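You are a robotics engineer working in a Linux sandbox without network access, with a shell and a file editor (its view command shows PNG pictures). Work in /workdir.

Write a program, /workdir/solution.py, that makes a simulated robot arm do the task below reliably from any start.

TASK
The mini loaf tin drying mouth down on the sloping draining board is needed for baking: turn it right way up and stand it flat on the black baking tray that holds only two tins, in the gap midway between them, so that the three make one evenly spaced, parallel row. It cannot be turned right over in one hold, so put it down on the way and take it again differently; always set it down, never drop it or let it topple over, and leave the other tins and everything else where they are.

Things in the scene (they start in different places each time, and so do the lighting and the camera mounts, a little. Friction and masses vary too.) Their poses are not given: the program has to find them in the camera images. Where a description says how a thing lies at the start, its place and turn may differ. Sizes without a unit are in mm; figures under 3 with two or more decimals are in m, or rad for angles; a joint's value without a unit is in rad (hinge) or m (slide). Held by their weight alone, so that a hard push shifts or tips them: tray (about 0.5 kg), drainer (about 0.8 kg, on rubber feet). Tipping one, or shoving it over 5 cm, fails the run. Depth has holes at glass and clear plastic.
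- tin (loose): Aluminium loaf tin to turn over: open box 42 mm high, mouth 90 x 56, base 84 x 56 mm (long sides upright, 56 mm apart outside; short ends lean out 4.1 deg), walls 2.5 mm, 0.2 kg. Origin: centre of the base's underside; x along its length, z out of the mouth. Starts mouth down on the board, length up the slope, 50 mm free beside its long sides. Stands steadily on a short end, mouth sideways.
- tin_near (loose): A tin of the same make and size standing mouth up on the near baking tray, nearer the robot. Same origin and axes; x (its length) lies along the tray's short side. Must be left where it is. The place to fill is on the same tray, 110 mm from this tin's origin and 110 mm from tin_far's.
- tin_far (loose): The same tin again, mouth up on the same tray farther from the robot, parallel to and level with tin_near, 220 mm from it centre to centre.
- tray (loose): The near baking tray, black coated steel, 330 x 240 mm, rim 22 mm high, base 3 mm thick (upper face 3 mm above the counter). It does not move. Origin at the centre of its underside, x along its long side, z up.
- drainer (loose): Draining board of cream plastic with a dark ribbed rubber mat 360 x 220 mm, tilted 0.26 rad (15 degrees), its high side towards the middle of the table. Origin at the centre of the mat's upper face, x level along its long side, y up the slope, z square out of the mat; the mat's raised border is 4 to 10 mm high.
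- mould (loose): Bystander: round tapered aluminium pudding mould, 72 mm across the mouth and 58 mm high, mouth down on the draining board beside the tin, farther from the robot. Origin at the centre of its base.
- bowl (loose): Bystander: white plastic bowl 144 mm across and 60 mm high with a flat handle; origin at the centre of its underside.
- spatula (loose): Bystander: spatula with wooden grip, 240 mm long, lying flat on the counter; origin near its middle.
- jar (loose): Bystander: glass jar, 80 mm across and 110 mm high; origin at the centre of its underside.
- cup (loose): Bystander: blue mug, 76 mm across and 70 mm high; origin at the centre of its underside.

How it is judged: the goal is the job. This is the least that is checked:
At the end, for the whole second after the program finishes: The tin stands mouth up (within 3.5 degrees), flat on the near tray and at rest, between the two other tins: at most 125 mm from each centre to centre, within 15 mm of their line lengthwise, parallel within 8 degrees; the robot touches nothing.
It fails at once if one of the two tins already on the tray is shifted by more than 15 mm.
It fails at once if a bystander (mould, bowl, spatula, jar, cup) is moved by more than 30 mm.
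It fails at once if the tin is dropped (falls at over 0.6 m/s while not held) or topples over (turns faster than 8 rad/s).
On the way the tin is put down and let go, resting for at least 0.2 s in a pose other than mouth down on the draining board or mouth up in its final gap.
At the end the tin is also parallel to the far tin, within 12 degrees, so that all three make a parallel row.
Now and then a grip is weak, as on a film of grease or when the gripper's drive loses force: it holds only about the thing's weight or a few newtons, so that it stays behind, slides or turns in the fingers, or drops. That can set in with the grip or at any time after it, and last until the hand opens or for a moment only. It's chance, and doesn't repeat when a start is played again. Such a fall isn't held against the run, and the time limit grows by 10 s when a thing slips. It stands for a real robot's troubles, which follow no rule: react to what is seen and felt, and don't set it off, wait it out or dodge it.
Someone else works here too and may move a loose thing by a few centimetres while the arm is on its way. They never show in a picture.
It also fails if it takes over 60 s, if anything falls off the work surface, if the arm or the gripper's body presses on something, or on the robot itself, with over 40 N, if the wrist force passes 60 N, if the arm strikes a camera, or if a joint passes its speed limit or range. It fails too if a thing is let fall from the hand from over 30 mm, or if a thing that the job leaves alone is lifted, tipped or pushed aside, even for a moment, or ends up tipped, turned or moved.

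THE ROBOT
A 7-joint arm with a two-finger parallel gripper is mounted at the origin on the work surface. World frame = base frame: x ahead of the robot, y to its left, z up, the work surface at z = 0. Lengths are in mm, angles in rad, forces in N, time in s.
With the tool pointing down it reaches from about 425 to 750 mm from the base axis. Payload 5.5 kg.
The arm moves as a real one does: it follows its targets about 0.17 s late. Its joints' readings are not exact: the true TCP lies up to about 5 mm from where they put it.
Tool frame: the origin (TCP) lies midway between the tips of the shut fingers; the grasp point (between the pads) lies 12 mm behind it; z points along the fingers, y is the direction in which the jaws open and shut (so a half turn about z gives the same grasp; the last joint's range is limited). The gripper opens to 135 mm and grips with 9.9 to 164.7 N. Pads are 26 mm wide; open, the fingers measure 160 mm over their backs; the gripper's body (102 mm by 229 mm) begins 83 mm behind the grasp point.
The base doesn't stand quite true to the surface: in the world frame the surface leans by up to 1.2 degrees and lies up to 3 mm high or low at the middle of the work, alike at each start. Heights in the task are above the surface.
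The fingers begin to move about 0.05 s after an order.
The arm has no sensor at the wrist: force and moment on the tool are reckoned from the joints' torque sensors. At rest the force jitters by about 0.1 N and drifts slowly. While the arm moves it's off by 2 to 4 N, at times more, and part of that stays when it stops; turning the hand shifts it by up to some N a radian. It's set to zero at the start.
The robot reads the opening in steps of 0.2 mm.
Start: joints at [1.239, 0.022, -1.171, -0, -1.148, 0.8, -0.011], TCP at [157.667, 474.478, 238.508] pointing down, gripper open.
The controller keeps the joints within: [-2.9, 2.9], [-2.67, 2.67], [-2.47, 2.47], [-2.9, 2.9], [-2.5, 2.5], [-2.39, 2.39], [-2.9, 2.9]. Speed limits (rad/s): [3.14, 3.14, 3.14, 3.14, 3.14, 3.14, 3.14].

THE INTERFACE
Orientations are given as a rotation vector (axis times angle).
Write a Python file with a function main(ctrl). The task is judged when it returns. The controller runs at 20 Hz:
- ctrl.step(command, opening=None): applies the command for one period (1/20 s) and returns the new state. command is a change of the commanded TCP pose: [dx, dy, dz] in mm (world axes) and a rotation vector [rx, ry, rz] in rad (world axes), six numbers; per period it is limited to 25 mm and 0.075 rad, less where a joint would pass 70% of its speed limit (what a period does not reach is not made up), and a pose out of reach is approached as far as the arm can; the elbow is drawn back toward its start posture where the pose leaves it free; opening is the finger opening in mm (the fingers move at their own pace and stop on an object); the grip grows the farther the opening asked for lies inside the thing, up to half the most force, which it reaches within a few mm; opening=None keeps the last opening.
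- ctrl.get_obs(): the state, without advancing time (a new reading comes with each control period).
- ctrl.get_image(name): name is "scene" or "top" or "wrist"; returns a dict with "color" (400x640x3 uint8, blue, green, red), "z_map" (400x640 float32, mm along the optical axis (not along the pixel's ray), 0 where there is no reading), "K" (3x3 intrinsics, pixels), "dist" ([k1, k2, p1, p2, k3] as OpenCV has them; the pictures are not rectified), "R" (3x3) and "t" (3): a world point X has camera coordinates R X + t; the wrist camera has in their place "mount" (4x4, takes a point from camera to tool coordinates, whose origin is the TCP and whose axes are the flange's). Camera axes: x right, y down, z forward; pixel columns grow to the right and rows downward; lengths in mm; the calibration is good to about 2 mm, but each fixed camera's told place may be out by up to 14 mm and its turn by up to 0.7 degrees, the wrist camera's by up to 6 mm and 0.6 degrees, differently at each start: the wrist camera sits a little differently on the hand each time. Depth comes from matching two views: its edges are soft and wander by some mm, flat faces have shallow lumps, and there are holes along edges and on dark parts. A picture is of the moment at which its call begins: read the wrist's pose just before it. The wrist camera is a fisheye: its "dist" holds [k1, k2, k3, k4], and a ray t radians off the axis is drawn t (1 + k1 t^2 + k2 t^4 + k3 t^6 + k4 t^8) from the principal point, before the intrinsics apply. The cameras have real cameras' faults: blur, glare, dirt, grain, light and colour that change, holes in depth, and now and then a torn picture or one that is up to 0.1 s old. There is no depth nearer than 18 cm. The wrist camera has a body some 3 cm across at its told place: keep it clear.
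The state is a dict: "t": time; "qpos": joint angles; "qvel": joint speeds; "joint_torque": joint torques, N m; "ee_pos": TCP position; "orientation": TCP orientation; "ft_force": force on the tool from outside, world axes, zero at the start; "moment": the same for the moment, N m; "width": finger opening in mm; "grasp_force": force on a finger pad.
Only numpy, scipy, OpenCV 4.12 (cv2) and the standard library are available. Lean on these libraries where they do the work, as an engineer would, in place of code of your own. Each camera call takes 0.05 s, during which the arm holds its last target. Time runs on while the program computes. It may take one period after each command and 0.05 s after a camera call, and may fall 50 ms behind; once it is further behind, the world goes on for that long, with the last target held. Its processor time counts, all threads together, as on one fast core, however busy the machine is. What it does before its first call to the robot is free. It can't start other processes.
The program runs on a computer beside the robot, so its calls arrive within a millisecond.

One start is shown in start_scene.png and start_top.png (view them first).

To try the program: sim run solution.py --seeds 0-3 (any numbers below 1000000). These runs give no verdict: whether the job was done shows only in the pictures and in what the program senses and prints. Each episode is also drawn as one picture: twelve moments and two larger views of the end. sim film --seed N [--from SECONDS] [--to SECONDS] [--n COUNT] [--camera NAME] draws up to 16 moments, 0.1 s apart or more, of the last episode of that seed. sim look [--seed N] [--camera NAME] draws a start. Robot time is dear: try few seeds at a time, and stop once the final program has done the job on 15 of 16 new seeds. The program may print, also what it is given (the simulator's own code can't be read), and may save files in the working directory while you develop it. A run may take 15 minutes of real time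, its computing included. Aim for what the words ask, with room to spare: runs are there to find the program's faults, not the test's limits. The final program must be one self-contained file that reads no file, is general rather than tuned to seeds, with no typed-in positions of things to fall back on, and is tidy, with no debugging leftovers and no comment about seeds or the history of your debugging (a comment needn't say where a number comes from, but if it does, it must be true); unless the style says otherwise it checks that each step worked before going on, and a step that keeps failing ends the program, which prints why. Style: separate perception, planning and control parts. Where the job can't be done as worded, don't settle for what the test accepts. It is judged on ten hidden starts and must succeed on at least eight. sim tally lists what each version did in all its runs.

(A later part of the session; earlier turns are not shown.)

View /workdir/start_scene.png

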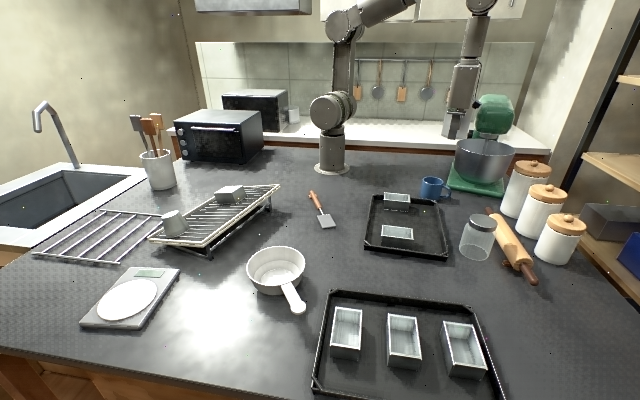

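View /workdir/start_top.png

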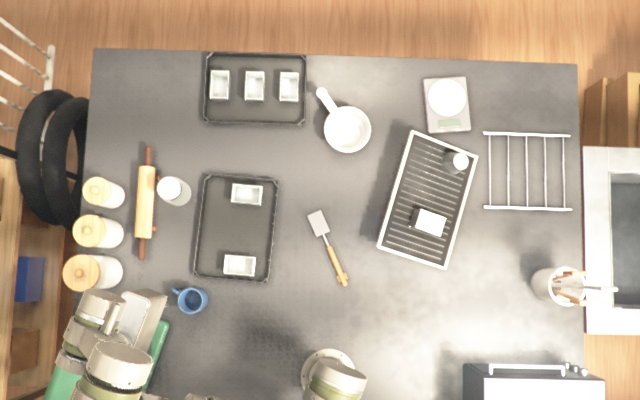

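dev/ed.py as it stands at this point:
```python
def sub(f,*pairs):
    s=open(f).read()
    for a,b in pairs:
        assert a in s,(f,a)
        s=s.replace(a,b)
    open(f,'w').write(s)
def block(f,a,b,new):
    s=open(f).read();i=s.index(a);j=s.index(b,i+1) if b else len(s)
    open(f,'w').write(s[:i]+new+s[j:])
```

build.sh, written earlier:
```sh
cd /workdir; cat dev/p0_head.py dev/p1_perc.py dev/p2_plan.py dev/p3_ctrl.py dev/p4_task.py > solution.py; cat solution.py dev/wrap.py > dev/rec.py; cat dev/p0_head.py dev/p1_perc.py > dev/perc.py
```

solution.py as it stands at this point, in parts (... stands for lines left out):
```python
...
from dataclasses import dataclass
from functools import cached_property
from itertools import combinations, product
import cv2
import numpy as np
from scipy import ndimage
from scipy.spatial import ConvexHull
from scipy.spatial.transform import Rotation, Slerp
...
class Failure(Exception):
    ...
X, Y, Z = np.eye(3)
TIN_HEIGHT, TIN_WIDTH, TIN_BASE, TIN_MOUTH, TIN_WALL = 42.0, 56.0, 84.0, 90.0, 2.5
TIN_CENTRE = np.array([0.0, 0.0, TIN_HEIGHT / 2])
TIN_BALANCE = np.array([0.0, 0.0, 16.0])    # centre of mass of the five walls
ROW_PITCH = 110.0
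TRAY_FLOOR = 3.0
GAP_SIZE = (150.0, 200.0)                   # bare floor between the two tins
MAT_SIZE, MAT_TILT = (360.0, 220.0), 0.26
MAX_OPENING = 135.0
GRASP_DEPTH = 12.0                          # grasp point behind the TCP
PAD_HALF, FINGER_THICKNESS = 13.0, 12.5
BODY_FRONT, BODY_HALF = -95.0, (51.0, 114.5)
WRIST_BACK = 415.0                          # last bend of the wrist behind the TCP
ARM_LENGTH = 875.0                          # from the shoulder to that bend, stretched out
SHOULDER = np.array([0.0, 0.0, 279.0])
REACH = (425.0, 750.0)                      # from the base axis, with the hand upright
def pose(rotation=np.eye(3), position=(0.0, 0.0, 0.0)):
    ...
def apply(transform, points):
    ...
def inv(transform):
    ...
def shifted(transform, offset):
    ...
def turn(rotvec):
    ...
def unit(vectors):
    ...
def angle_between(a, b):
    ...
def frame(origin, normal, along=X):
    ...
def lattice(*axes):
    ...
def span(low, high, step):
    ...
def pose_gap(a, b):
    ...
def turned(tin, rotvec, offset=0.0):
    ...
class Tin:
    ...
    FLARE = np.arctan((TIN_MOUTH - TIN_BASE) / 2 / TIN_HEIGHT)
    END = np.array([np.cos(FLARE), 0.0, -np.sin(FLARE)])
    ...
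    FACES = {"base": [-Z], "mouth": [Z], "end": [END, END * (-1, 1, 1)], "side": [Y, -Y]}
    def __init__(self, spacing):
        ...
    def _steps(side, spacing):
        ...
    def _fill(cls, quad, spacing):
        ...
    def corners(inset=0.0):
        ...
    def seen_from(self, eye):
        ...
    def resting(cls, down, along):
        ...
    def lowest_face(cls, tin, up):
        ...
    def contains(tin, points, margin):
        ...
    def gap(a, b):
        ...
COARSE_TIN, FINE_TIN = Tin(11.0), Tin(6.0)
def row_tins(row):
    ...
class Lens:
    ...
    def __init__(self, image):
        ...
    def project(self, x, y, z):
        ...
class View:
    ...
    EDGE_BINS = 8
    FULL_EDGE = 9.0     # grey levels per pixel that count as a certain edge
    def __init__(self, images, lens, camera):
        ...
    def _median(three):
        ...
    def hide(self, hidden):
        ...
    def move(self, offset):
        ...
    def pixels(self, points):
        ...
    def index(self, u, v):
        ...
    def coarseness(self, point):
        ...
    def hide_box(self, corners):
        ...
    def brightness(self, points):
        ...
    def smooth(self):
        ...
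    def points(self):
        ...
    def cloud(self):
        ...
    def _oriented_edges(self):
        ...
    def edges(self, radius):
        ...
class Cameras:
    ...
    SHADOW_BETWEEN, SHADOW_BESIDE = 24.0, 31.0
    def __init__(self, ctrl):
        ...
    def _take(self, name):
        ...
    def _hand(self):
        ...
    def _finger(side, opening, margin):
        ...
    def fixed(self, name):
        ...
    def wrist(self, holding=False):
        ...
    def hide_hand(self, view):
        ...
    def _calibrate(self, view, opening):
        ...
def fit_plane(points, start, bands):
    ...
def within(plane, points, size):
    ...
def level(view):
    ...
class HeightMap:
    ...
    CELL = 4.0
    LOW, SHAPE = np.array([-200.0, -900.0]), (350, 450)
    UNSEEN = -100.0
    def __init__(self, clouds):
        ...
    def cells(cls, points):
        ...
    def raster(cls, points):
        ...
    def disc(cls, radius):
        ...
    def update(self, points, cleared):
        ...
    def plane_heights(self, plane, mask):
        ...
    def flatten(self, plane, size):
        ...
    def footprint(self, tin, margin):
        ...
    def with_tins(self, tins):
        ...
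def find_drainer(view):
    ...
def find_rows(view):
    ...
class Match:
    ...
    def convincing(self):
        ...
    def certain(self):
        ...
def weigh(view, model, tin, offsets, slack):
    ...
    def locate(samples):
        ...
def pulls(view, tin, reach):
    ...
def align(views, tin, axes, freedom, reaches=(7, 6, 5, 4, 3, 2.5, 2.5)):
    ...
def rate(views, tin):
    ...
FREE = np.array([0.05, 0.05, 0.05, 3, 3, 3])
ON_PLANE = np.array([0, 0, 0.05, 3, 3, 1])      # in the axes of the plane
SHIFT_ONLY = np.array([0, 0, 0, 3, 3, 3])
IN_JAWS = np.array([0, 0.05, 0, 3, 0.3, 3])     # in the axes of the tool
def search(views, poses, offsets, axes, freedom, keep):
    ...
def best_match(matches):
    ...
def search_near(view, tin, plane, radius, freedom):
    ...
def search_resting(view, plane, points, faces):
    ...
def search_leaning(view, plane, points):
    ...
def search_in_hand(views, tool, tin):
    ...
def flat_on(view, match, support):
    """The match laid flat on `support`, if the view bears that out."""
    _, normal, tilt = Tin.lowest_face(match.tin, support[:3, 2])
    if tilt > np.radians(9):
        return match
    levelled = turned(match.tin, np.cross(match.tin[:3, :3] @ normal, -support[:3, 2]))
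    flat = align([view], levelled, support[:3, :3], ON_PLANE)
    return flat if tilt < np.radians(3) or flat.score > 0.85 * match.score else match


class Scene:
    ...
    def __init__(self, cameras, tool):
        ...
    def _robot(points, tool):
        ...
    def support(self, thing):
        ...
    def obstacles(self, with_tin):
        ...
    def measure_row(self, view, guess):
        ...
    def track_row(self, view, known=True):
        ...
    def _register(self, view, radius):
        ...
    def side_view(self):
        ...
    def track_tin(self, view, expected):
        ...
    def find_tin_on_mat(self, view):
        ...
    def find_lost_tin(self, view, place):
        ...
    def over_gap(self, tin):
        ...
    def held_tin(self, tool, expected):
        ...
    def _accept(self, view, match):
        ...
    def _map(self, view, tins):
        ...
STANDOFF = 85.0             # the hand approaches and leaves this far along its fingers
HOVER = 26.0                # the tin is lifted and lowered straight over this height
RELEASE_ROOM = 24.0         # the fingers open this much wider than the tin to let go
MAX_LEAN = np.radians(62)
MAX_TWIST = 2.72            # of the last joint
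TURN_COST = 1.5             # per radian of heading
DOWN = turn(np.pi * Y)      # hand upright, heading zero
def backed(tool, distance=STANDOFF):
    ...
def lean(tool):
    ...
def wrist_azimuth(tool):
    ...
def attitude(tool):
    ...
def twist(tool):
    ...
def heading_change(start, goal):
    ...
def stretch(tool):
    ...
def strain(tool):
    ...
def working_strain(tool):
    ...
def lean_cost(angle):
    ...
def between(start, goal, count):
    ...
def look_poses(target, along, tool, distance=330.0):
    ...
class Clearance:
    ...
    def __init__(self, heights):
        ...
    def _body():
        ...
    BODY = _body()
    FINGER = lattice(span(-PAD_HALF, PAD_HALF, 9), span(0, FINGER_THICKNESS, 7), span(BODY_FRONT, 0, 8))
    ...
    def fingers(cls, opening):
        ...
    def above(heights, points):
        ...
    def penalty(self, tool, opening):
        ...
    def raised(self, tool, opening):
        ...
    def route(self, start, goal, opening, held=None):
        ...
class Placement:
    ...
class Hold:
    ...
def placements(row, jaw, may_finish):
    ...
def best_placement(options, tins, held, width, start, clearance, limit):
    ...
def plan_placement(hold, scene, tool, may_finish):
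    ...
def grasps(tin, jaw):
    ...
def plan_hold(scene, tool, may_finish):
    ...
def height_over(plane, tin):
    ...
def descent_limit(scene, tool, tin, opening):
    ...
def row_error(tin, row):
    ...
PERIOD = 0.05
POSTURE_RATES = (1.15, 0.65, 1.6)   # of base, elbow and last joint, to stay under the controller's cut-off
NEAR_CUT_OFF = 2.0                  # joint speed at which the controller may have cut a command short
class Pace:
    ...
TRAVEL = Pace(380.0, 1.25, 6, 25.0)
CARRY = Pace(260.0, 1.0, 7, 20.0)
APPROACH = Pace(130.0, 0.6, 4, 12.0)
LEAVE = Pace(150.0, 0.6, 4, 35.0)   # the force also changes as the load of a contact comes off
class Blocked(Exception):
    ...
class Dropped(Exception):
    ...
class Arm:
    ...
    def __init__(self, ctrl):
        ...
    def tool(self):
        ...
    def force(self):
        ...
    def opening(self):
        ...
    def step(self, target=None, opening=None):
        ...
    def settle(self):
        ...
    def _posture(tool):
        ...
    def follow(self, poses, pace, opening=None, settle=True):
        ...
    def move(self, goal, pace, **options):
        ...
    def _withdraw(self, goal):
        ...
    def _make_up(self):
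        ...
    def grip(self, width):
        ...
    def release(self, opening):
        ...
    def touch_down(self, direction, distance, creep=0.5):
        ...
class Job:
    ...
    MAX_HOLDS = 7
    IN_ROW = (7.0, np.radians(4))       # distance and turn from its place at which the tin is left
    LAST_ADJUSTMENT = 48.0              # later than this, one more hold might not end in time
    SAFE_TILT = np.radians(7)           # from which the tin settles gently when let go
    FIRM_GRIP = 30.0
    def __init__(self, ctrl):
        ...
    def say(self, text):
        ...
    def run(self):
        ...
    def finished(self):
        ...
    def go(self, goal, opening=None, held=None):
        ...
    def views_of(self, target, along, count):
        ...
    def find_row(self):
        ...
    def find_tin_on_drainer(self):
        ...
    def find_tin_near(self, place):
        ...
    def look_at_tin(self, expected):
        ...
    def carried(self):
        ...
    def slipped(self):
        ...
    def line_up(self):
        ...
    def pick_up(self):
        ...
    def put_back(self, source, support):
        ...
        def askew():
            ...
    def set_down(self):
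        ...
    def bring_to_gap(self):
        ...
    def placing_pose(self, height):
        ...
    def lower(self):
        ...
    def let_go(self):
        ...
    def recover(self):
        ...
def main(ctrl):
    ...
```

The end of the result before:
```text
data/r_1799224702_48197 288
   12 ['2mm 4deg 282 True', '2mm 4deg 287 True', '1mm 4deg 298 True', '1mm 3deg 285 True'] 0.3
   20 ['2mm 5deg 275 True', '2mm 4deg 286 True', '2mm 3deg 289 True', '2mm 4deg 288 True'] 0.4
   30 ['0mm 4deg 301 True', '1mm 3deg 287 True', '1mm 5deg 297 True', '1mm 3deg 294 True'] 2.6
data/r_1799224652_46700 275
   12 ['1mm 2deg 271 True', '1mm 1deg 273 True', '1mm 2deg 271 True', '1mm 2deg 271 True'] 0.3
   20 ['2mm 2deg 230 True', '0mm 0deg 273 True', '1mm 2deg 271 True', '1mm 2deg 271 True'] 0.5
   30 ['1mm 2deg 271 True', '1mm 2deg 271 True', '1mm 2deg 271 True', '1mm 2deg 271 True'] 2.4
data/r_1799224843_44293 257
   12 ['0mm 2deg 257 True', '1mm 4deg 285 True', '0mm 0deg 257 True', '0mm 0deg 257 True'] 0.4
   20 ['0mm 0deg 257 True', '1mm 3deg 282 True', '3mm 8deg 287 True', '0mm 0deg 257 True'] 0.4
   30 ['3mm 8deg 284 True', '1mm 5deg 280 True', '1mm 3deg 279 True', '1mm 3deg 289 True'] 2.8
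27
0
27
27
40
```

```bash
cd /workdir; sed -i 's/flat.score > 0.85 \* match.score/flat.score > 0.8 * match.score/' dev/p1_perc.py; sh dev/build.sh; sed -n 355,1010p solution.py | cut -c1-125 | head -c 29500
```

```bash
cd /workdir; python3 - <<'E'
import ast,re
s=open('solution.py').read();t=ast.parse(s)
names=set()
for n in ast.walk(t):
    if isinstance(n,(ast.FunctionDef,ast.ClassDef)):names.add(n.name)
    if isinstance(n,ast.Name) and isinstance(n.ctx,ast.Store):names.add(n.id)
    if isinstance(n,ast.alias):names.add(n.name)
print([n for n in names if len(re.findall(r'\b'+n+r'\b',s))<2], len(s.splitlines()))
E
```

```text
            view.hide_box(apply(tool, self._finger(side, opening, 3)))
        return view

    def hide_hand(self, view):
        """Take the hand's body and its nearer finger out of a fixed camera's view."""
        tool, opening = self._hand()
        local = cv2.transform(view.points, inv(tool)[:3])
        body = (local[..., 2] < BODY_FRONT + 15) & np.all(abs(local[..., :2]) < np.add(BODY_HALF, 15), axis=-1)
        view.hide(ndimage.binary_dilation(body & (view.depth > 0), iterations=2))
        view.hide_box(apply(tool, self._finger(np.sign(apply(inv(tool), view.camera[:3, 3])[1]), opening, 4)))

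    def _calibrate(self, view, opening):
        x, y, z = view.points[view.depth > 0].T
        finger = (abs(x) < 25) & (abs(abs(y) - opening / 2) < 20) & (z > -35) & (z < -4)
        offset = np.zeros(3)
        if finger.sum() > 40:
            flank = np.percentile(x[finger], 75)
            offset[0] = PAD_HALF - flank
            pad = finger & (y < 0) & (x < flank - 6)
            if pad.sum() > 15:
                offset[1] = -opening / 2 - np.median(y[pad])
        self.mount = shifted(view.camera, np.clip(offset, -8, 8))
        rays = view.lens.rays @ self.mount[:3, :3].T.astype(np.float32)
        reach = (BODY_FRONT - self.mount[2, 3]) / np.maximum(rays[..., 2], 1e-3)
        self.front_x = self.mount[0, 3] + reach * rays[..., 0]


def fit_plane(points, start, bands):
    """Refit the plane of frame `start` to the points within each of the narrowing `bands` of it."""
    points = points[::max(1, len(points) // 6000)]
    for band in bands:
        local = apply(inv(start), points)
        near = local[abs(local[:, 2]) < band]
        if len(near) < 100:
            break
        a, b, c = np.linalg.lstsq(np.c_[near[:, :2], np.ones(len(near))], near[:, 2], rcond=None)[0]
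        start = start @ frame(c * Z, unit(np.array([-a, -b, 1.0])))
    return start


def within(plane, points, size):
    """Which points lie over the rectangle of `size` centred in frame `plane`."""
    return np.all(abs(apply(inv(plane), points)[..., :2]) < np.asarray(size) / 2, axis=-1)


def level(view):
    """Correct a fixed camera's pose so that the counter it sees lies at z = 0."""
    counter = pose(position=np.mean(REACH) * X)
    points = view.cloud[within(counter, view.cloud, (800, 1100))]
    correction = counter @ inv(fit_plane(points, counter, (40, 20, 12, 8, 6)))
    view.camera, view.cloud = correction @ view.camera, apply(correction, view.cloud)
    return view


class HeightMap:
    """Height of the highest thing over each cell of the counter; the tins are left out."""

    CELL = 4.0
    LOW, SHAPE = np.array([-200.0, -900.0]), (350, 450)
    UNSEEN = -100.0

    def __init__(self, clouds):
        self.heights = np.maximum(np.max([self.raster(c) for c in clouds], axis=0), 0)
        self.centres = np.c_[self.LOW + (lattice(*map(np.arange, self.SHAPE)) + 0.5) * self.CELL,
                             np.zeros(self.heights.size)].reshape(*self.SHAPE, 3)

    @classmethod
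    def cells(cls, points):
        index = ((points[..., :2] - cls.LOW) / cls.CELL).astype(np.int32)
        return np.clip(index[..., 0], 0, cls.SHAPE[0] - 1), np.clip(index[..., 1], 0, cls.SHAPE[1] - 1)

    @classmethod
    def raster(cls, points):
        heights = np.full(cls.SHAPE, cls.UNSEEN, np.float32)
        np.maximum.at(heights, cls.cells(points), points[:, 2].astype(np.float32))
        return heights

    @classmethod
    def disc(cls, radius):
        return cv2.getStructuringElement(cv2.MORPH_ELLIPSE, (2 * round(radius / cls.CELL) + 1,) * 2)

    def update(self, points, cleared):
        """Replace the part that `points` cover; small holes take the height of the nearest cell seen.

        `cleared` lists tins with their supports, whose place is entered as bare.
        """
        fresh = self.raster(points)
        for tin, support in cleared:
            mask = self.footprint(tin, 8)
            fresh[mask] = self.plane_heights(support, mask)
        seen = fresh > self.UNSEEN
        covered = cv2.morphologyEx(seen.astype(np.uint8), cv2.MORPH_CLOSE, self.disc(20)) > 0
        nearest = ndimage.distance_transform_edt(~seen, return_distances=False, return_indices=True)
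        self.heights[covered] = fresh[tuple(nearest)][covered]

    def plane_heights(self, plane, mask):
        return (plane[:3, 3] - self.centres[mask]) @ plane[:3, 2] / plane[2, 2]

    def flatten(self, plane, size):
        """Set the cells over a rectangle of `plane` onto it, unless something stands there."""
        mask = within(plane, self.centres, size)
        old, bare = self.heights[mask], self.plane_heights(plane, mask)
        self.heights[mask] = np.where(old < bare + 10, bare, old)

    def footprint(self, tin, margin):
        mask = np.zeros(self.SHAPE, np.uint8)
        outline = np.column_stack(self.cells(apply(tin, Tin.corners()))[::-1])
        cv2.fillConvexPoly(mask, cv2.convexHull(outline), 1)
        return cv2.dilate(mask, self.disc(margin)) > 0

    def with_tins(self, tins):
        heights = self.heights.copy()
        for tin in tins:
            mask = self.footprint(tin, 0)
            heights[mask] = np.maximum(heights[mask], apply(tin, Tin.corners())[:, 2].max())
        return heights


def find_drainer(view):
    """Frame of the mat: the raised patch of the right size and slope."""
    points = view.cloud[(view.cloud[:, 2] > 30) & (view.cloud[:, 2] < 190)]
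    raised = cv2.morphologyEx((HeightMap.raster(points) > 0).astype(np.uint8), cv2.MORPH_CLOSE, HeightMap.disc(8))
    count, labels = cv2.connectedComponents(cv2.morphologyEx(raised, cv2.MORPH_OPEN, HeightMap.disc(24)))
    owners = labels[HeightMap.cells(points)]
    found = []
    for label in range(1, count):
        patch = points[owners == label]
        if len(patch) < 1500:
            continue
        plane = fit_plane(patch, pose(position=patch.mean(axis=0)), (80, 30, 15, 10, 8))
        centre, size, degrees = cv2.minAreaRect(apply(inv(plane), patch)[:, :2].astype(np.float32))
        plane = plane @ pose(turn(np.radians(degrees + 90 * (size[0] < size[1])) * Z), (*centre, 0))
        misfit = (np.linalg.norm(np.sort(size)[::-1] - MAT_SIZE) / 100
                  + abs(angle_between(plane[:3, 2], Z) - MAT_TILT) / 0.15)
        found.append((misfit, plane))
    misfit, plane = min(found, key=lambda entry: entry[0], default=(np.inf, None))
    return plane if misfit < 1.5 else None


def find_rows(view):
    """Likeliest frames between two bright tins 220 mm apart, within reach, with no third between them."""
    cell, count = 3.0, 400
    grid = lattice(*[(np.arange(count) - count / 2) * cell] * 2, [0.0]).reshape(count, count, 3)
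    middle = np.array([np.mean(REACH), 0.0, TRAY_FLOOR + TIN_HEIGHT])
    picture = view.brightness(middle + grid)
    radius = np.linalg.norm((middle + grid)[..., :2], axis=-1)
    reachable = ((radius > REACH[0] - 50) & (radius < REACH[1] + 50)).astype(np.uint8)
    inner = tuple(2 * int(size / cell / 2) + 1 for size in (TIN_MOUTH, TIN_WIDTH))
    outer = (inner[0] + 10, inner[1] + 10)
    pitch = round(ROW_PITCH / cell)
    found = []
    for degrees in range(0, 180, 6):
        warp = cv2.getRotationMatrix2D((count / 2, count / 2), -degrees, 1)
        image, allowed = (cv2.warpAffine(layer, warp, (count, count)) for layer in (picture, reachable))
        mean = cv2.blur(image, outer)
        spread = np.maximum(cv2.blur(image ** 2, outer) - mean ** 2, 0)
        match = (cv2.blur(image, inner) - mean) / np.sqrt(spread + 100)
        pair = np.minimum(np.roll(match, pitch, axis=0), np.roll(match, -pitch, axis=0))
        score = (pair - np.maximum(match, 0)) * allowed
        rotation = turn(np.radians(degrees) * Z)
        centre = middle + rotation @ grid.reshape(-1, 3)[score.argmax()]
        found.append((score.max(), pose(rotation, centre - TIN_HEIGHT * Z)))
    rows = []
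    for score, row in sorted(found, key=lambda entry: -entry[0]):
        if score > 0.3 and all(pose_gap(row, other)[0] > 40 for other in rows):
            rows.append(row)
    return rows[:3]


@dataclass
class Match:
    """A pose of the tin with the evidence for it."""
    tin: np.ndarray
    score: float
    edge_share: float       # mean strength of the picture's edges along the tin's, 0 to 1
    depth_share: float      # share of the depth readings on it that agree

    @property
    def convincing(self):
        return self.score > 60 and self.edge_share > 0.45 and self.depth_share > 0.82

    @property
    def certain(self):
        return self.score > 180 and self.edge_share > 0.7 and self.depth_share > 0.93


def weigh(view, model, tin, offsets, slack):
    """Score, edge share and depth share for the pose `tin` shifted by each of `offsets`."""
    to_camera = inv(view.camera)
    middle = to_camera @ shifted(tin, offsets.mean(axis=0))
    slack = slack * view.coarseness(tin[:3, 3] + offsets.mean(axis=0))
    faces, normals, edges, directions = model.seen_from(inv(middle)[:3, 3])
    shifts = ((offsets - offsets.mean(axis=0)) @ to_camera[:3, :3].T).astype(np.float32)

    def locate(samples):
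        x, y, z = shifts.T[:, :, None] + apply(middle, samples).T[:, None].astype(np.float32)
        return view.index(*view.lens.project(x, y, z)), z

    index, expected = locate(faces)
    depth = view.depth.ravel()[index]
    facing = -np.sum(unit(apply(middle, faces)) * (normals @ middle[:3, :3].T), axis=1).astype(np.float32)
    beyond = (depth - expected) * facing
    read = depth > 0
    agree, through, hidden = ((read & test) @ facing
                              for test in (abs(beyond) <= slack, beyond > slack, beyond < -slack))

    (u0, v0), (u1, v1) = (view.lens.project(*apply(middle, p).T) for p in (edges, edges + directions))
    bins = np.round(np.arctan2(u0 - u1, v1 - v0) / np.pi * View.EDGE_BINS).astype(int) % View.EDGE_BINS
    index, _ = locate(edges)
    clear = view.clear.ravel()[index]
    radius = max(1, round(0.6 * slack * view.lens.matrix[1, 1] / np.linalg.norm(middle[:3, 3])))
    strength = (view.edges(radius)[bins, index] * clear).sum(axis=1) / 255
    count = clear.sum(axis=1)
    score = agree - 1.5 * through - 0.5 * hidden + 2 * (strength - 0.4 * count)
    return score, strength / (count + 1), (agree + 3) / (agree + through + hidden + 3)


def pulls(view, tin, reach):
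    """Points on the tin with the direction, distance and weight by which the view pulls at them."""
    coarseness = view.coarseness(tin[:3, 3])
    reach = reach * coarseness
    faces, normals, edges, directions = FINE_TIN.seen_from(apply(inv(tin), view.camera[:3, 3]))
    faces, normals, edges = apply(tin, faces), normals @ tin[:3, :3].T, apply(tin, edges)

    index = view.index(*view.pixels(faces))
    miss = view.points.reshape(-1, 3)[index] - faces
    face_error = np.sum(miss * normals, axis=1)
    face_weight = 0.6 * (view.depth.ravel()[index] > 0) * (np.linalg.norm(miss, axis=1) < 3 * reach)

    across = unit(np.cross(directions @ tin[:3, :3].T, edges - view.camera[:3, 3]))
    probes = np.linspace(-1.3 * reach, 1.3 * reach, 27)
    profile = view.brightness(edges[:, None] + probes[:, None] * across[:, None])
    slope = coarseness * abs(np.gradient(profile, probes, axis=1))
    best = np.argmax(np.sqrt(slope) * np.exp(-0.5 * (probes / (1.5 * reach)) ** 2), axis=1)
    peak = np.where(abs(probes - probes[best, None]) < 2 * coarseness, slope, 0) ** 3 + 1e-9
    edge_error = peak @ probes / peak.sum(axis=1)
    edge_weight = np.minimum(slope[np.arange(len(best)), best] / 6, 1) ** 2
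    edge_weight *= view.clear.ravel()[view.index(*view.pixels(edges))]

    error = np.r_[face_error, edge_error]
    weight = np.r_[face_weight, edge_weight] / (1 + (2 * error / reach) ** 2) ** 2 / coarseness
    return np.r_[faces, edges], np.r_[normals, across], error, weight


def align(views, tin, axes, freedom, reaches=(7, 6, 5, 4, 3, 2.5, 2.5)):
    """Pull a pose onto the edges and depth of `views` by robust Gauss-Newton steps.

    `freedom` is the spread allowed to each step: turns about, then shifts along, the columns of `axes`.
    The shares of the match are those of the first view.
    """
    for reach in reaches:
        points, directions, error, weight = map(np.concatenate, zip(*(pulls(view, tin, reach) for view in views)))
        centre = apply(tin, TIN_CENTRE)
        jacobian = np.c_[np.cross(points - centre, directions) @ axes, directions @ axes] * freedom
        step = freedom * np.linalg.solve((jacobian.T * weight) @ jacobian + np.eye(6), jacobian.T @ (weight * error))
        tin = turned(tin, axes @ step[:3], axes @ step[3:])
    return rate(views, tin)


def rate(views, tin):
    results = np.array([weigh(view, FINE_TIN, tin, np.zeros((1, 3)), 3.0) for view in views])[..., 0]
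    return Match(tin, results[:, 0].sum(), *results[0, 1:])


FREE = np.array([0.05, 0.05, 0.05, 3, 3, 3])
ON_PLANE = np.array([0, 0, 0.05, 3, 3, 1])      # in the axes of the plane
SHIFT_ONLY = np.array([0, 0, 0, 3, 3, 3])
IN_JAWS = np.array([0, 0.05, 0, 3, 0.3, 3])     # in the axes of the tool


def search(views, poses, offsets, axes, freedom, keep):
    """The best match among `poses` shifted by `offsets`, after aligning the `keep` most promising."""
    ranked = []
    for tin in poses:
        scores = sum(weigh(view, COARSE_TIN, tin, offsets, 6.0)[0] for view in views)
        ranked.append((scores.max(), shifted(tin, offsets[scores.argmax()])))
    ranked.sort(key=lambda entry: -entry[0])
    return best_match(align(views, tin, axes, freedom) for _, tin in ranked[:keep])


def best_match(matches):
    return max(matches, key=lambda match: match.score)


def search_near(view, tin, plane, radius, freedom):
    """Look for a tin that may have been slid and turned a little on `plane`."""
    axes = plane[:3, :3]
    poses = [turned(tin, yaw * axes[:, 2]) for yaw in np.radians(span(-24, 24, 8))]
    return search([view], poses, lattice(*[span(-radius, radius, 5)] * 2, [0.0]) @ axes.T, axes, freedom, keep=2)


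def search_resting(view, plane, points, faces):
    """Look for a tin lying on one of `faces` on `plane`, wherever `points` stand high enough above it."""
    local = apply(inv(plane), points)
    local = local[(local[:, 2] > 26) & (local[:, 2] < 105)]
    step = 7.0
    cells, counts = np.unique(np.round(local[:, :2] / step), axis=0, return_counts=True)
    cells = cells[counts > 2]
    if len(cells) < 4:
        return None
    around = lattice(*[np.arange(-4, 5)] * 2)
    cells = np.unique((cells[:, None] + around[np.linalg.norm(around, axis=1) < 4.2]).reshape(-1, 2), axis=0)
    poses = [plane @ pose(turn(yaw * Z)) @ Tin.resting(Tin.FACES[face][0], X if face == "side" else Y)
             for face in faces for yaw in np.radians(np.arange(0, 180 if face in ("base", "mouth") else 360, 12))]
    match = search([view], poses, step * cells @ plane[:3, :2].T, plane[:3, :3], FREE, keep=2 * len(faces))
    return best_match([match, align([view], match.tin, plane[:3, :3], FREE)])


def search_leaning(view, plane, points):
    """Matches for a tin near the middle of `points` that has one edge on `plane` and leans on something."""
    x, y, _ = np.median(apply(inv(plane), points), axis=0)
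    return [search_resting(view, plane @ pose(turn(0.4 * turn(azimuth * Z) @ X), (x, y, 12)), points, Tin.FACES)
            for azimuth in np.radians(np.arange(0, 360, 60))]


def search_in_hand(views, tool, tin):
    """Look for a tin that may have slid and turned between the pads."""
    axes = tool[:3, :3]
    poses = [turned(tin, angle * axes[:, 1]) for angle in np.radians(np.arange(0, 360, 7.5))]
    offsets = apply(tool, lattice(span(-45, 45, 5), [0.0], span(-40, 40, 5))) - apply(tin, TIN_CENTRE)
    return search(views, poses, offsets, axes, IN_JAWS, keep=6)


def flat_on(view, match, support):
    """The match laid flat on `support`, if the view bears that out."""
    _, normal, tilt = Tin.lowest_face(match.tin, support[:3, 2])
    if tilt > np.radians(9):
        return match
    levelled = turned(match.tin, np.cross(match.tin[:3, :3] @ normal, -support[:3, 2]))
    flat = align([view], levelled, support[:3, :3], ON_PLANE)
    return flat if tilt < np.radians(3) or flat.score > 0.8 * match.score else match


class Scene:
    """What is known of the work place: the row, the drainer, the obstacles and the tin at rest."""

    def __init__(self, cameras, tool):
        self.cameras, self.tin = cameras, None
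        for _ in range(3):
            top = level(cameras.fixed("top"))
            self.likely_rows, self.drainer = find_rows(top), find_drainer(top)
            if self.likely_rows and self.drainer is not None:
                break
        else:
            missing = "the drainer" if self.likely_rows else "two tins on a tray"
            raise Failure(f"the top camera does not show {missing}")
        self.row = self.likely_rows[0]
        side = level(cameras.fixed("scene"))
        self.side_camera = side.camera
        self.map = HeightMap([view.cloud[~self._robot(view.cloud, tool)] for view in (top, side)])
        self._first_side_view = side

    @staticmethod
    def _robot(points, tool):
        """Points of the upright hand or of the links above it."""
        local = apply(inv(tool), points)
        hand = np.all(abs(local[:, :2]) < np.add(BODY_HALF, (50, 30)), axis=1) & (local[:, 2] < 25)
        return hand | (points[:, 2] > 430)

    def support(self, thing):
        """Frame of the surface under a pose."""
        centre = apply(thing, TIN_CENTRE)
        on_mat = within(self.drainer, centre, MAT_SIZE) and apply(inv(self.drainer), centre)[2] > 0
        return self.drainer if on_mat else self.row

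    def obstacles(self, with_tin):
        self.map.flatten(self.row, GAP_SIZE)
        return self.map.with_tins(row_tins(self.row) + [self.tin] * (with_tin and self.tin is not None))

    def measure_row(self, view, guess):
        """Measure the tray's floor and both its tins from above; say whether they were seen."""
        self.row = fit_plane(view.cloud[within(guess, view.cloud, (120, 170))], guess, (20, 8, 3, 2))
        if not self.track_row(view, known=False):
            return False
        self._map(view, row_tins(self.row))
        for radius in (40, 10):
            self._register(self._first_side_view, radius)
        return True

    def track_row(self, view, known=True):
        """Measure the row afresh, so that it shares the errors of this view; say whether it was seen."""
        floor = apply(inv(self.row), view.cloud[within(self.row, view.cloud, GAP_SIZE)])[:, 2]
        floor = floor[abs(floor) < 8]
        if len(floor) > 300:
            self.row = self.row @ pose(position=np.median(floor) * Z)
        ends = []
        for tin in row_tins(self.row):
            match = align([view], tin, self.row[:3, :3], ON_PLANE)
            if not (known and match.convincing):
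                match = best_match([match, search_near(view, tin, self.row, 50, ON_PLANE)])
            if not match.convincing:
                return False
            ends.append(apply(inv(self.row), match.tin[:3, 3]) * (1, 1, 0))
        if abs(np.linalg.norm(ends[1] - ends[0]) - 2 * ROW_PITCH) > 12:
            return False
        self.row = self.row @ frame(np.mean(ends, axis=0), Z, ends[1] - ends[0])
        return True

    def _register(self, view, radius):
        """Shift the scene camera so that it sees the tray's tin closest to it where the wrist camera does."""
        tin = min(row_tins(self.row), key=lambda t: np.linalg.norm(t[:3, 3] - view.camera[:3, 3]))
        offsets = lattice(*[span(-radius, radius, 5)] * 2, span(-10, 10, 5))
        match = search([view], [tin], offsets, self.row[:3, :3], SHIFT_ONLY, keep=1)
        if match.score > 60:
            view.move(tin[:3, 3] - match.tin[:3, 3])
            self.side_camera = view.camera

    def side_view(self):
        """The scene camera's view of a tin held over the tray."""
        view = self.cameras.fixed("scene")
        view.camera = self.side_camera
        self.cameras.hide_hand(view)
        self._register(view, 5)
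        return view

    def track_tin(self, view, expected):
        """Find the tin at rest at or near its expected pose; say whether it was seen."""
        support = self.support(expected)
        match = align([view], expected, support[:3, :3], FREE)
        if not match.convincing or match.depth_share < 0.9:
            match = best_match([match, search_near(view, expected, support, 50, FREE)])
        return self._accept(view, match)

    def find_tin_on_mat(self, view):
        """Find the tin lying mouth down on the drainer; say whether it was seen."""
        mat = view.cloud[within(self.drainer, view.cloud, np.subtract(MAT_SIZE, 50))]
        self.drainer = fit_plane(mat, self.drainer, (25, 12, 5, 3))
        match = search_resting(view, self.drainer, view.cloud[within(self.drainer, view.cloud, MAT_SIZE)], ["mouth"])
        return match is not None and self._accept(view, match)

    def find_lost_tin(self, view, place):
        """Find the tin, lying in any way, among what is new around `place`; say whether it was seen."""
        points = view.cloud[np.linalg.norm(view.cloud[:, :2] - place[:2], axis=1) < 260]
        known = cv2.dilate(self.obstacles(with_tin=False), HeightMap.disc(12))
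        points = points[points[:, 2] > known[HeightMap.cells(points)] + 18]
        if len(points) < 100:
            return False
        on_mat = within(self.drainer, points, np.add(MAT_SIZE, 50))
        matches = [search_resting(view, self.drainer, points[on_mat], Tin.FACES),
                   search_resting(view, self.row, points, Tin.FACES)]
        if not any(match is not None and match.certain for match in matches):
            matches += search_leaning(view, self.support(pose(position=np.median(points, axis=0))), points)
        matches = [match for match in matches if match is not None and match.convincing and match.score > 120]
        return bool(matches) and self._accept(view, best_match(matches))

    def over_gap(self, tin):
        return within(self.row, apply(tin, TIN_CENTRE), GAP_SIZE)

    def held_tin(self, tool, expected):
        """The pose of the tin in the fingers if it has slipped from `expected`, else None."""
        views = [self.cameras.wrist(holding=True)]
        if self.over_gap(expected):
            self.track_row(views[0])
            views.append(self.side_view())
        axes = tool[:3, :3]
        unmoved = best_match([rate(views, expected), align(views, expected, axes, IN_JAWS, reaches=(2.5, 2.0))])
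        match = align(views, expected, axes, IN_JAWS)
        # The wrist camera alone sees too little of the tin to overrule a pose that still fits.
        if len(views) > 1 or not unmoved.convincing:
            match = best_match([match, search_in_hand(views, tool, expected)])
        distance, angle = Tin.gap(match.tin, expected)
        slipped = match.score > unmoved.score + 15 * len(views) and (distance > 6 or angle > np.radians(6))
        return match.tin if slipped else None

    def _accept(self, view, match):
        match = flat_on(view, match, self.support(match.tin))
        centre = apply(match.tin, TIN_CENTRE)
        if not match.convincing or any(Tin.contains(other, centre, 10) for other in row_tins(self.row)):
            return False
        self.tin = match.tin
        self._map(view, row_tins(self.row) + [self.tin])
        return True

    def _map(self, view, tins):
        """Enter what the wrist camera sees close by; tins are kept as poses, not as heights."""
        points = view.cloud[np.linalg.norm(view.cloud - view.camera[:3, 3], axis=1) < 450]
        for tin in tins:
            points = points[~Tin.contains(tin, points, 8)]
        self.map.update(points, [(tin, self.support(tin)) for tin in tins])


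# ======================================================================================
# Planning
# ======================================================================================

STANDOFF = 85.0             # the hand approaches and leaves this far along its fingers
HOVER = 26.0                # the tin is lifted and lowered straight over this height
RELEASE_ROOM = 24.0         # the fingers open this much wider than the tin to let go
MAX_LEAN = np.radians(62)
MAX_TWIST = 2.72            # of the last joint
TURN_COST = 1.5             # per radian of heading
DOWN = turn(np.pi * Y)      # hand upright, heading zero


def backed(tool, distance=STANDOFF):
    return shifted(tool, -distance * tool[:3, 2])


def lean(tool):
    return angle_between(tool[:3, 2], -Z)


def wrist_azimuth(tool):
    x, y, _ = backed(tool, WRIST_BACK)[:3, 3]
    return np.arctan2(y, x)


def attitude(tool):
    """The hand's lean as a world rotation vector, and its heading about the vertical."""
    axis = np.cross(-Z, tool[:3, 2])
    swing = axis / np.sinc(lean(tool) / np.pi)
    upright = turn(-swing) @ tool[:3, :3]
    return swing, np.arctan2(-upright[1, 0], -upright[0, 0])


def twist(tool):
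    """Close to the angle of the last joint, whose range limits the heading."""
    return (wrist_azimuth(tool) - attitude(tool)[1] + np.pi) % (2 * np.pi) - np.pi


def heading_change(start, goal):
    """Turn about the vertical from one pose to the other, the way round that the last joint allows."""
    return wrist_azimuth(goal) - twist(goal) - wrist_azimuth(start) + twist(start)


def stretch(tool):
    return np.linalg.norm(backed(tool, WRIST_BACK)[:3, 3] - SHOULDER)


def strain(tool):
    """Cost of the arm's posture at `tool`: zero in easy reach, infinite out of reach."""
    distance = stretch(tool)
    if (not 310 < distance < ARM_LENGTH - 35 or lean(tool) > MAX_LEAN or abs(twist(tool)) > MAX_TWIST
            or min(np.hypot(*p[:2, 3]) for p in (tool, backed(tool, WRIST_BACK))) < 220):
        return np.inf
    return (max(0, distance - 750, 420 - distance) / 45) ** 2


def working_strain(tool):
    return max(strain(tool), strain(backed(tool)))


def lean_cost(angle):
    return (angle / 0.6) ** 4 / 2


def between(start, goal, count):
    """Poses on the straight line between two; heading and lean change evenly."""
    (swing0, heading0), (swing1, _) = attitude(start), attitude(goal)
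    change = heading_change(start, goal)
    s = np.linspace(0, 1, count)[:, None]
    heading = Rotation.from_rotvec((heading0 + s * change) * Z)
    own = (1 - s) * (turn(-heading0 * Z) @ swing0) + s * (turn(-(heading0 + change) * Z) @ swing1)
    rotations = (heading * Rotation.from_rotvec(own)).as_matrix() @ DOWN
    return [pose(r, p) for r, p in zip(rotations, (1 - s) * start[:3, 3] + s * goal[:3, 3])]


def look_poses(target, along, tool, distance=330.0):
    """Upright hand poses, handiest first, that put `target` well inside the wrist camera's depth view."""
    poses = []
    for axis in (along, -along, np.cross(Z, along), np.cross(along, Z)):
        rotation = frame(np.zeros(3), -Z, np.cross(Z, axis))[:3, :3]
        poses.append(pose(rotation, target - rotation @ (100.0, -40.0, distance - 194.0)))
    return sorted((p for p in poses if np.isfinite(strain(p))),
                  key=lambda p: abs(heading_change(tool, p)) + 2 * (abs(p[:3, 1] @ along) < 0.7))


class Clearance:
    """How far the hand stays above the height map."""

    def __init__(self, heights):
        self.close = cv2.dilate(heights, HeightMap.disc(4))
        self.wide = cv2.dilate(heights, HeightMap.disc(12))
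        self.travel = cv2.dilate(heights, HeightMap.disc(20))

    @staticmethod
    def _body():
        half_x, half_y = BODY_HALF
        front = lattice(span(-half_x, half_x, 17), span(-half_y, half_y, 16), [BODY_FRONT])
        flanks = lattice((-half_x, half_x), span(-half_y, half_y, 16), span(-300, BODY_FRONT - 18, 18))
        camera = lattice((70, 104), (2, 22, 42), span(-300, -174, 18))
        around = np.linspace(0, 2 * np.pi, 12, endpoint=False)
        wrist = [(65 * np.cos(a), 65 * np.sin(a), z) for a in around for z in span(-WRIST_BACK - 40, -300, 25)]
        return np.r_[front, flanks, camera, wrist]

    BODY = _body()
    FINGER = lattice(span(-PAD_HALF, PAD_HALF, 9), span(0, FINGER_THICKNESS, 7), span(BODY_FRONT, 0, 8))

    @classmethod
    def fingers(cls, opening):
        finger = cls.FINGER + opening / 2 * Y
        return np.r_[finger, finger * (1, -1, 1)]

    @staticmethod
    def above(heights, points):
        return np.min(points[..., 2] - heights[HeightMap.cells(points)], axis=-1)

    def penalty(self, tool, opening):
        """Cost of working at `tool`: zero with room to spare, infinite where the hand would touch."""
        fingers = self.above(self.close, apply(tool, self.fingers(opening)))
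        body = self.above(self.wide, apply(tool, self.BODY))
        if fingers < 1 or body < 4:
            return np.inf
        return max(0, 9 - fingers) ** 2 / 12 + max(0, 22 - body) ** 2 / 60

    def raised(self, tool, opening):
        """`tool`, raised if need be to stand well above everything."""
        room = self.above(self.travel, apply(tool, np.r_[self.BODY, self.fingers(opening)]))
        return shifted(tool, max(0, 40 - room) * Z)

    def route(self, start, goal, opening, held=None):
        """Poses from `start` to `goal`, arched just enough for the hand and any held tin to pass."""
        poses = np.array(between(start, goal, 25))
        parts = [self.BODY, self.fingers(opening)] + ([] if held is None else [apply(held, COARSE_TIN.face_points
```

```text
['main', 'numpy'] 1507
```

```bash
cd /workdir; python3 - <<'E'
import sys;sys.path.insert(0,'dev')
from ed import *
sub('dev/p1_perc.py',('''    def _calibrate(self, view, opening):
''','''    def _calibrate(self, view, opening):
        """Shift the mount until the fingers' flanks and one pad's face lie where they must in `view`."""
'''))
E
sh dev/build.sh; md5sum solution.py; sim run solution.py --seeds 100-103;  sim run solution.py --seeds 104-107
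```

```text
d6b9b541773d727fa6e170553dd3ad69  solution.py
seed 100: ran (36.73 s, 2.13 s of it while the program computed)
  peaks (forces smoothed over 0.04 s; joint_speed as a share of its limit): {'wrist_N': 13.67, 'joint_speed': 0.42}
  printed:
      4.7 s  the tin lies on its mouth at (564, -309)
      8.0 s  gripped at 55.7 mm, to be set on its end
     13.9 s  the tin is down, felt
     15.9 s  the tin lies on its end at (461, 304)
     19.9 s  gripped at 55.7 mm, to be set on its base
     20.5 s  the grip is weak: putting the tin back
     25.0 s  the tin lies on its end at (452, 313)
     27.6 s  gripped at 55.7 mm, to be set on its base
     33.4 s  the tin is down, felt
     35.3 s  the tin lies on its base at (461, 303)
     35.3 s  it is 0.5 mm and 0.2 deg from its place in the row
     35.3 s  done
seed 101: ran (29.23 s, 1.38 s of it while the program computed)
  peaks (forces smoothed over 0.04 s; joint_speed as a share of its limit): {'wrist_N': 5.82, 'joint_speed': 0.44}
  printed:
      5.0 s  the tin lies on its mouth at (499, -409)
      8.3 s  gripped at 55.7 mm, to be set on its end
     14.3 s  the tin is down, felt
     16.3 s  the tin lies on its end at (471, 256)
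     20.4 s  gripped at 55.7 mm, to be set on its base
     25.8 s  the tin is down, felt
     27.8 s  the tin lies on its base at (477, 283)
     27.8 s  it is 0.8 mm and 0.2 deg from its place in the row
     27.8 s  done
seed 102: ran (29.72 s, 1.62 s of it while the program computed)
  peaks (forces smoothed over 0.04 s; joint_speed as a share of its limit): {'wrist_N': 10.31, 'joint_speed': 0.5}
  printed:
      4.7 s  the tin lies on its mouth at (512, -296)
      8.0 s  gripped at 55.7 mm, to be set on its end
     13.8 s  the tin is down, felt
     15.8 s  the tin is not where it should be
     17.4 s  the tin lies on its end at (483, 274), leaning by 7 deg
     20.8 s  gripped at 55.9 mm, to be set on its base
     26.3 s  the tin is down, felt
     28.3 s  the tin lies on its base at (482, 278)
     28.3 s  it is 0.5 mm and 0.7 deg from its place in the row
     28.3 s  done
seed 103: ran (29.25 s, 1.55 s of it while the program computed)
  peaks (forces smoothed over 0.04 s; joint_speed as a share of its limit): {'wrist_N': 7.34, 'joint_speed': 0.38}
  printed:
      4.9 s  the tin lies on its mouth at (342, -363)
      8.0 s  gripped at 55.7 mm, to be set on its end
     14.1 s  the tin is down, felt
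     16.2 s  the tin lies on its end at (567, 211)
     20.2 s  gripped at 56.4 mm, to be set on its base
     25.9 s  the tin is down, felt
     27.8 s  the tin lies on its base at (568, 211)
     27.8 s  it is 0.8 mm and 0.2 deg from its place in the row
     27.8 s  done
seed 100 drawn, picture: /workdir/pics/film_38_100.png
seed 101 drawn, picture: /workdir/pics/film_38_101.png
seed 102 drawn, picture: /workdir/pics/film_38_102.png
seed 103 drawn, picture: /workdir/pics/film_38_103.png
4 run
seed 104: ran (28.41 s, 1.46 s of it while the program computed)
  peaks (forces smoothed over 0.04 s; joint_speed as a share of its limit): {'wrist_N': 15.19, 'joint_speed': 0.44}
  printed:
      4.3 s  the tin lies on its mouth at (432, -253)
      7.6 s  gripped at 55.7 mm, to be set on its end
     13.2 s  the tin is down, felt
     15.1 s  the tin lies on its end at (455, 256)
     19.1 s  gripped at 55.7 mm, to be set on its base
     25.0 s  the tin is down, felt
     27.0 s  the tin lies on its base at (456, 254)
     27.0 s  it is 0.1 mm and 0.4 deg from its place in the row
     27.0 s  done
seed 105: ran (30.02 s, 1.72 s of it while the program computed)
  peaks (forces smoothed over 0.04 s; joint_speed as a share of its limit): {'wrist_N': 9.72, 'joint_speed': 0.44}
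  printed:
      4.8 s  the tin lies on its mouth at (360, -363)
      8.1 s  gripped at 55.7 mm, to be set on its end
     14.3 s  the tin is down, felt
     16.3 s  the tin lies on its end at (429, 340)
     20.6 s  gripped at 55.7 mm, to be set on its base
     26.5 s  the tin is down, felt
     28.6 s  the tin lies on its base at (428, 344)
     28.6 s  it is 5.4 mm and 0.6 deg from its place in the row
     28.6 s  done
seed 106: ran (28.07 s, 1.52 s of it while the program computed)
  peaks (forces smoothed over 0.04 s; joint_speed as a share of its limit): {'wrist_N': 10.65, 'joint_speed': 0.41}
  printed:
      4.6 s  the tin lies on its mouth at (563, -226)
      8.0 s  gripped at 55.7 mm, to be set on its end
     13.1 s  the tin is down, felt
     15.0 s  the tin lies on its end at (536, 168)
     19.0 s  gripped at 55.7 mm, to be set on its base
     24.6 s  the tin is down, felt
     26.6 s  the tin lies on its base at (537, 165)
     26.6 s  it is 0.3 mm and 0.5 deg from its place in the row
     26.6 s  done
seed 107: ran (28.96 s, 1.61 s of it while the program computed)
  peaks (forces smoothed over 0.04 s; joint_speed as a share of its limit): {'wrist_N': 10.78, 'joint_speed': 0.46}
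  printed:
      4.7 s  the tin lies on its mouth at (405, -346)
      8.0 s  gripped at 55.7 mm, to be set on its end
     13.8 s  the tin is down, felt
     15.8 s  the tin lies on its end at (483, 249)
     19.8 s  gripped at 55.7 mm, to be set on its base
     25.5 s  the tin is down, felt
     27.5 s  the tin lies on its base at (482, 247)
     27.5 s  it is 0.4 mm and 0.8 deg from its place in the row
     27.5 s  done
seed 104 drawn, picture: /workdir/pics/film_42_104.png
seed 105 drawn, picture: /workdir/pics/film_42_105.png
seed 106 drawn, picture: /workdir/pics/film_42_106.png
seed 107 drawn, picture: /workdir/pics/film_42_107.png
4 run
```

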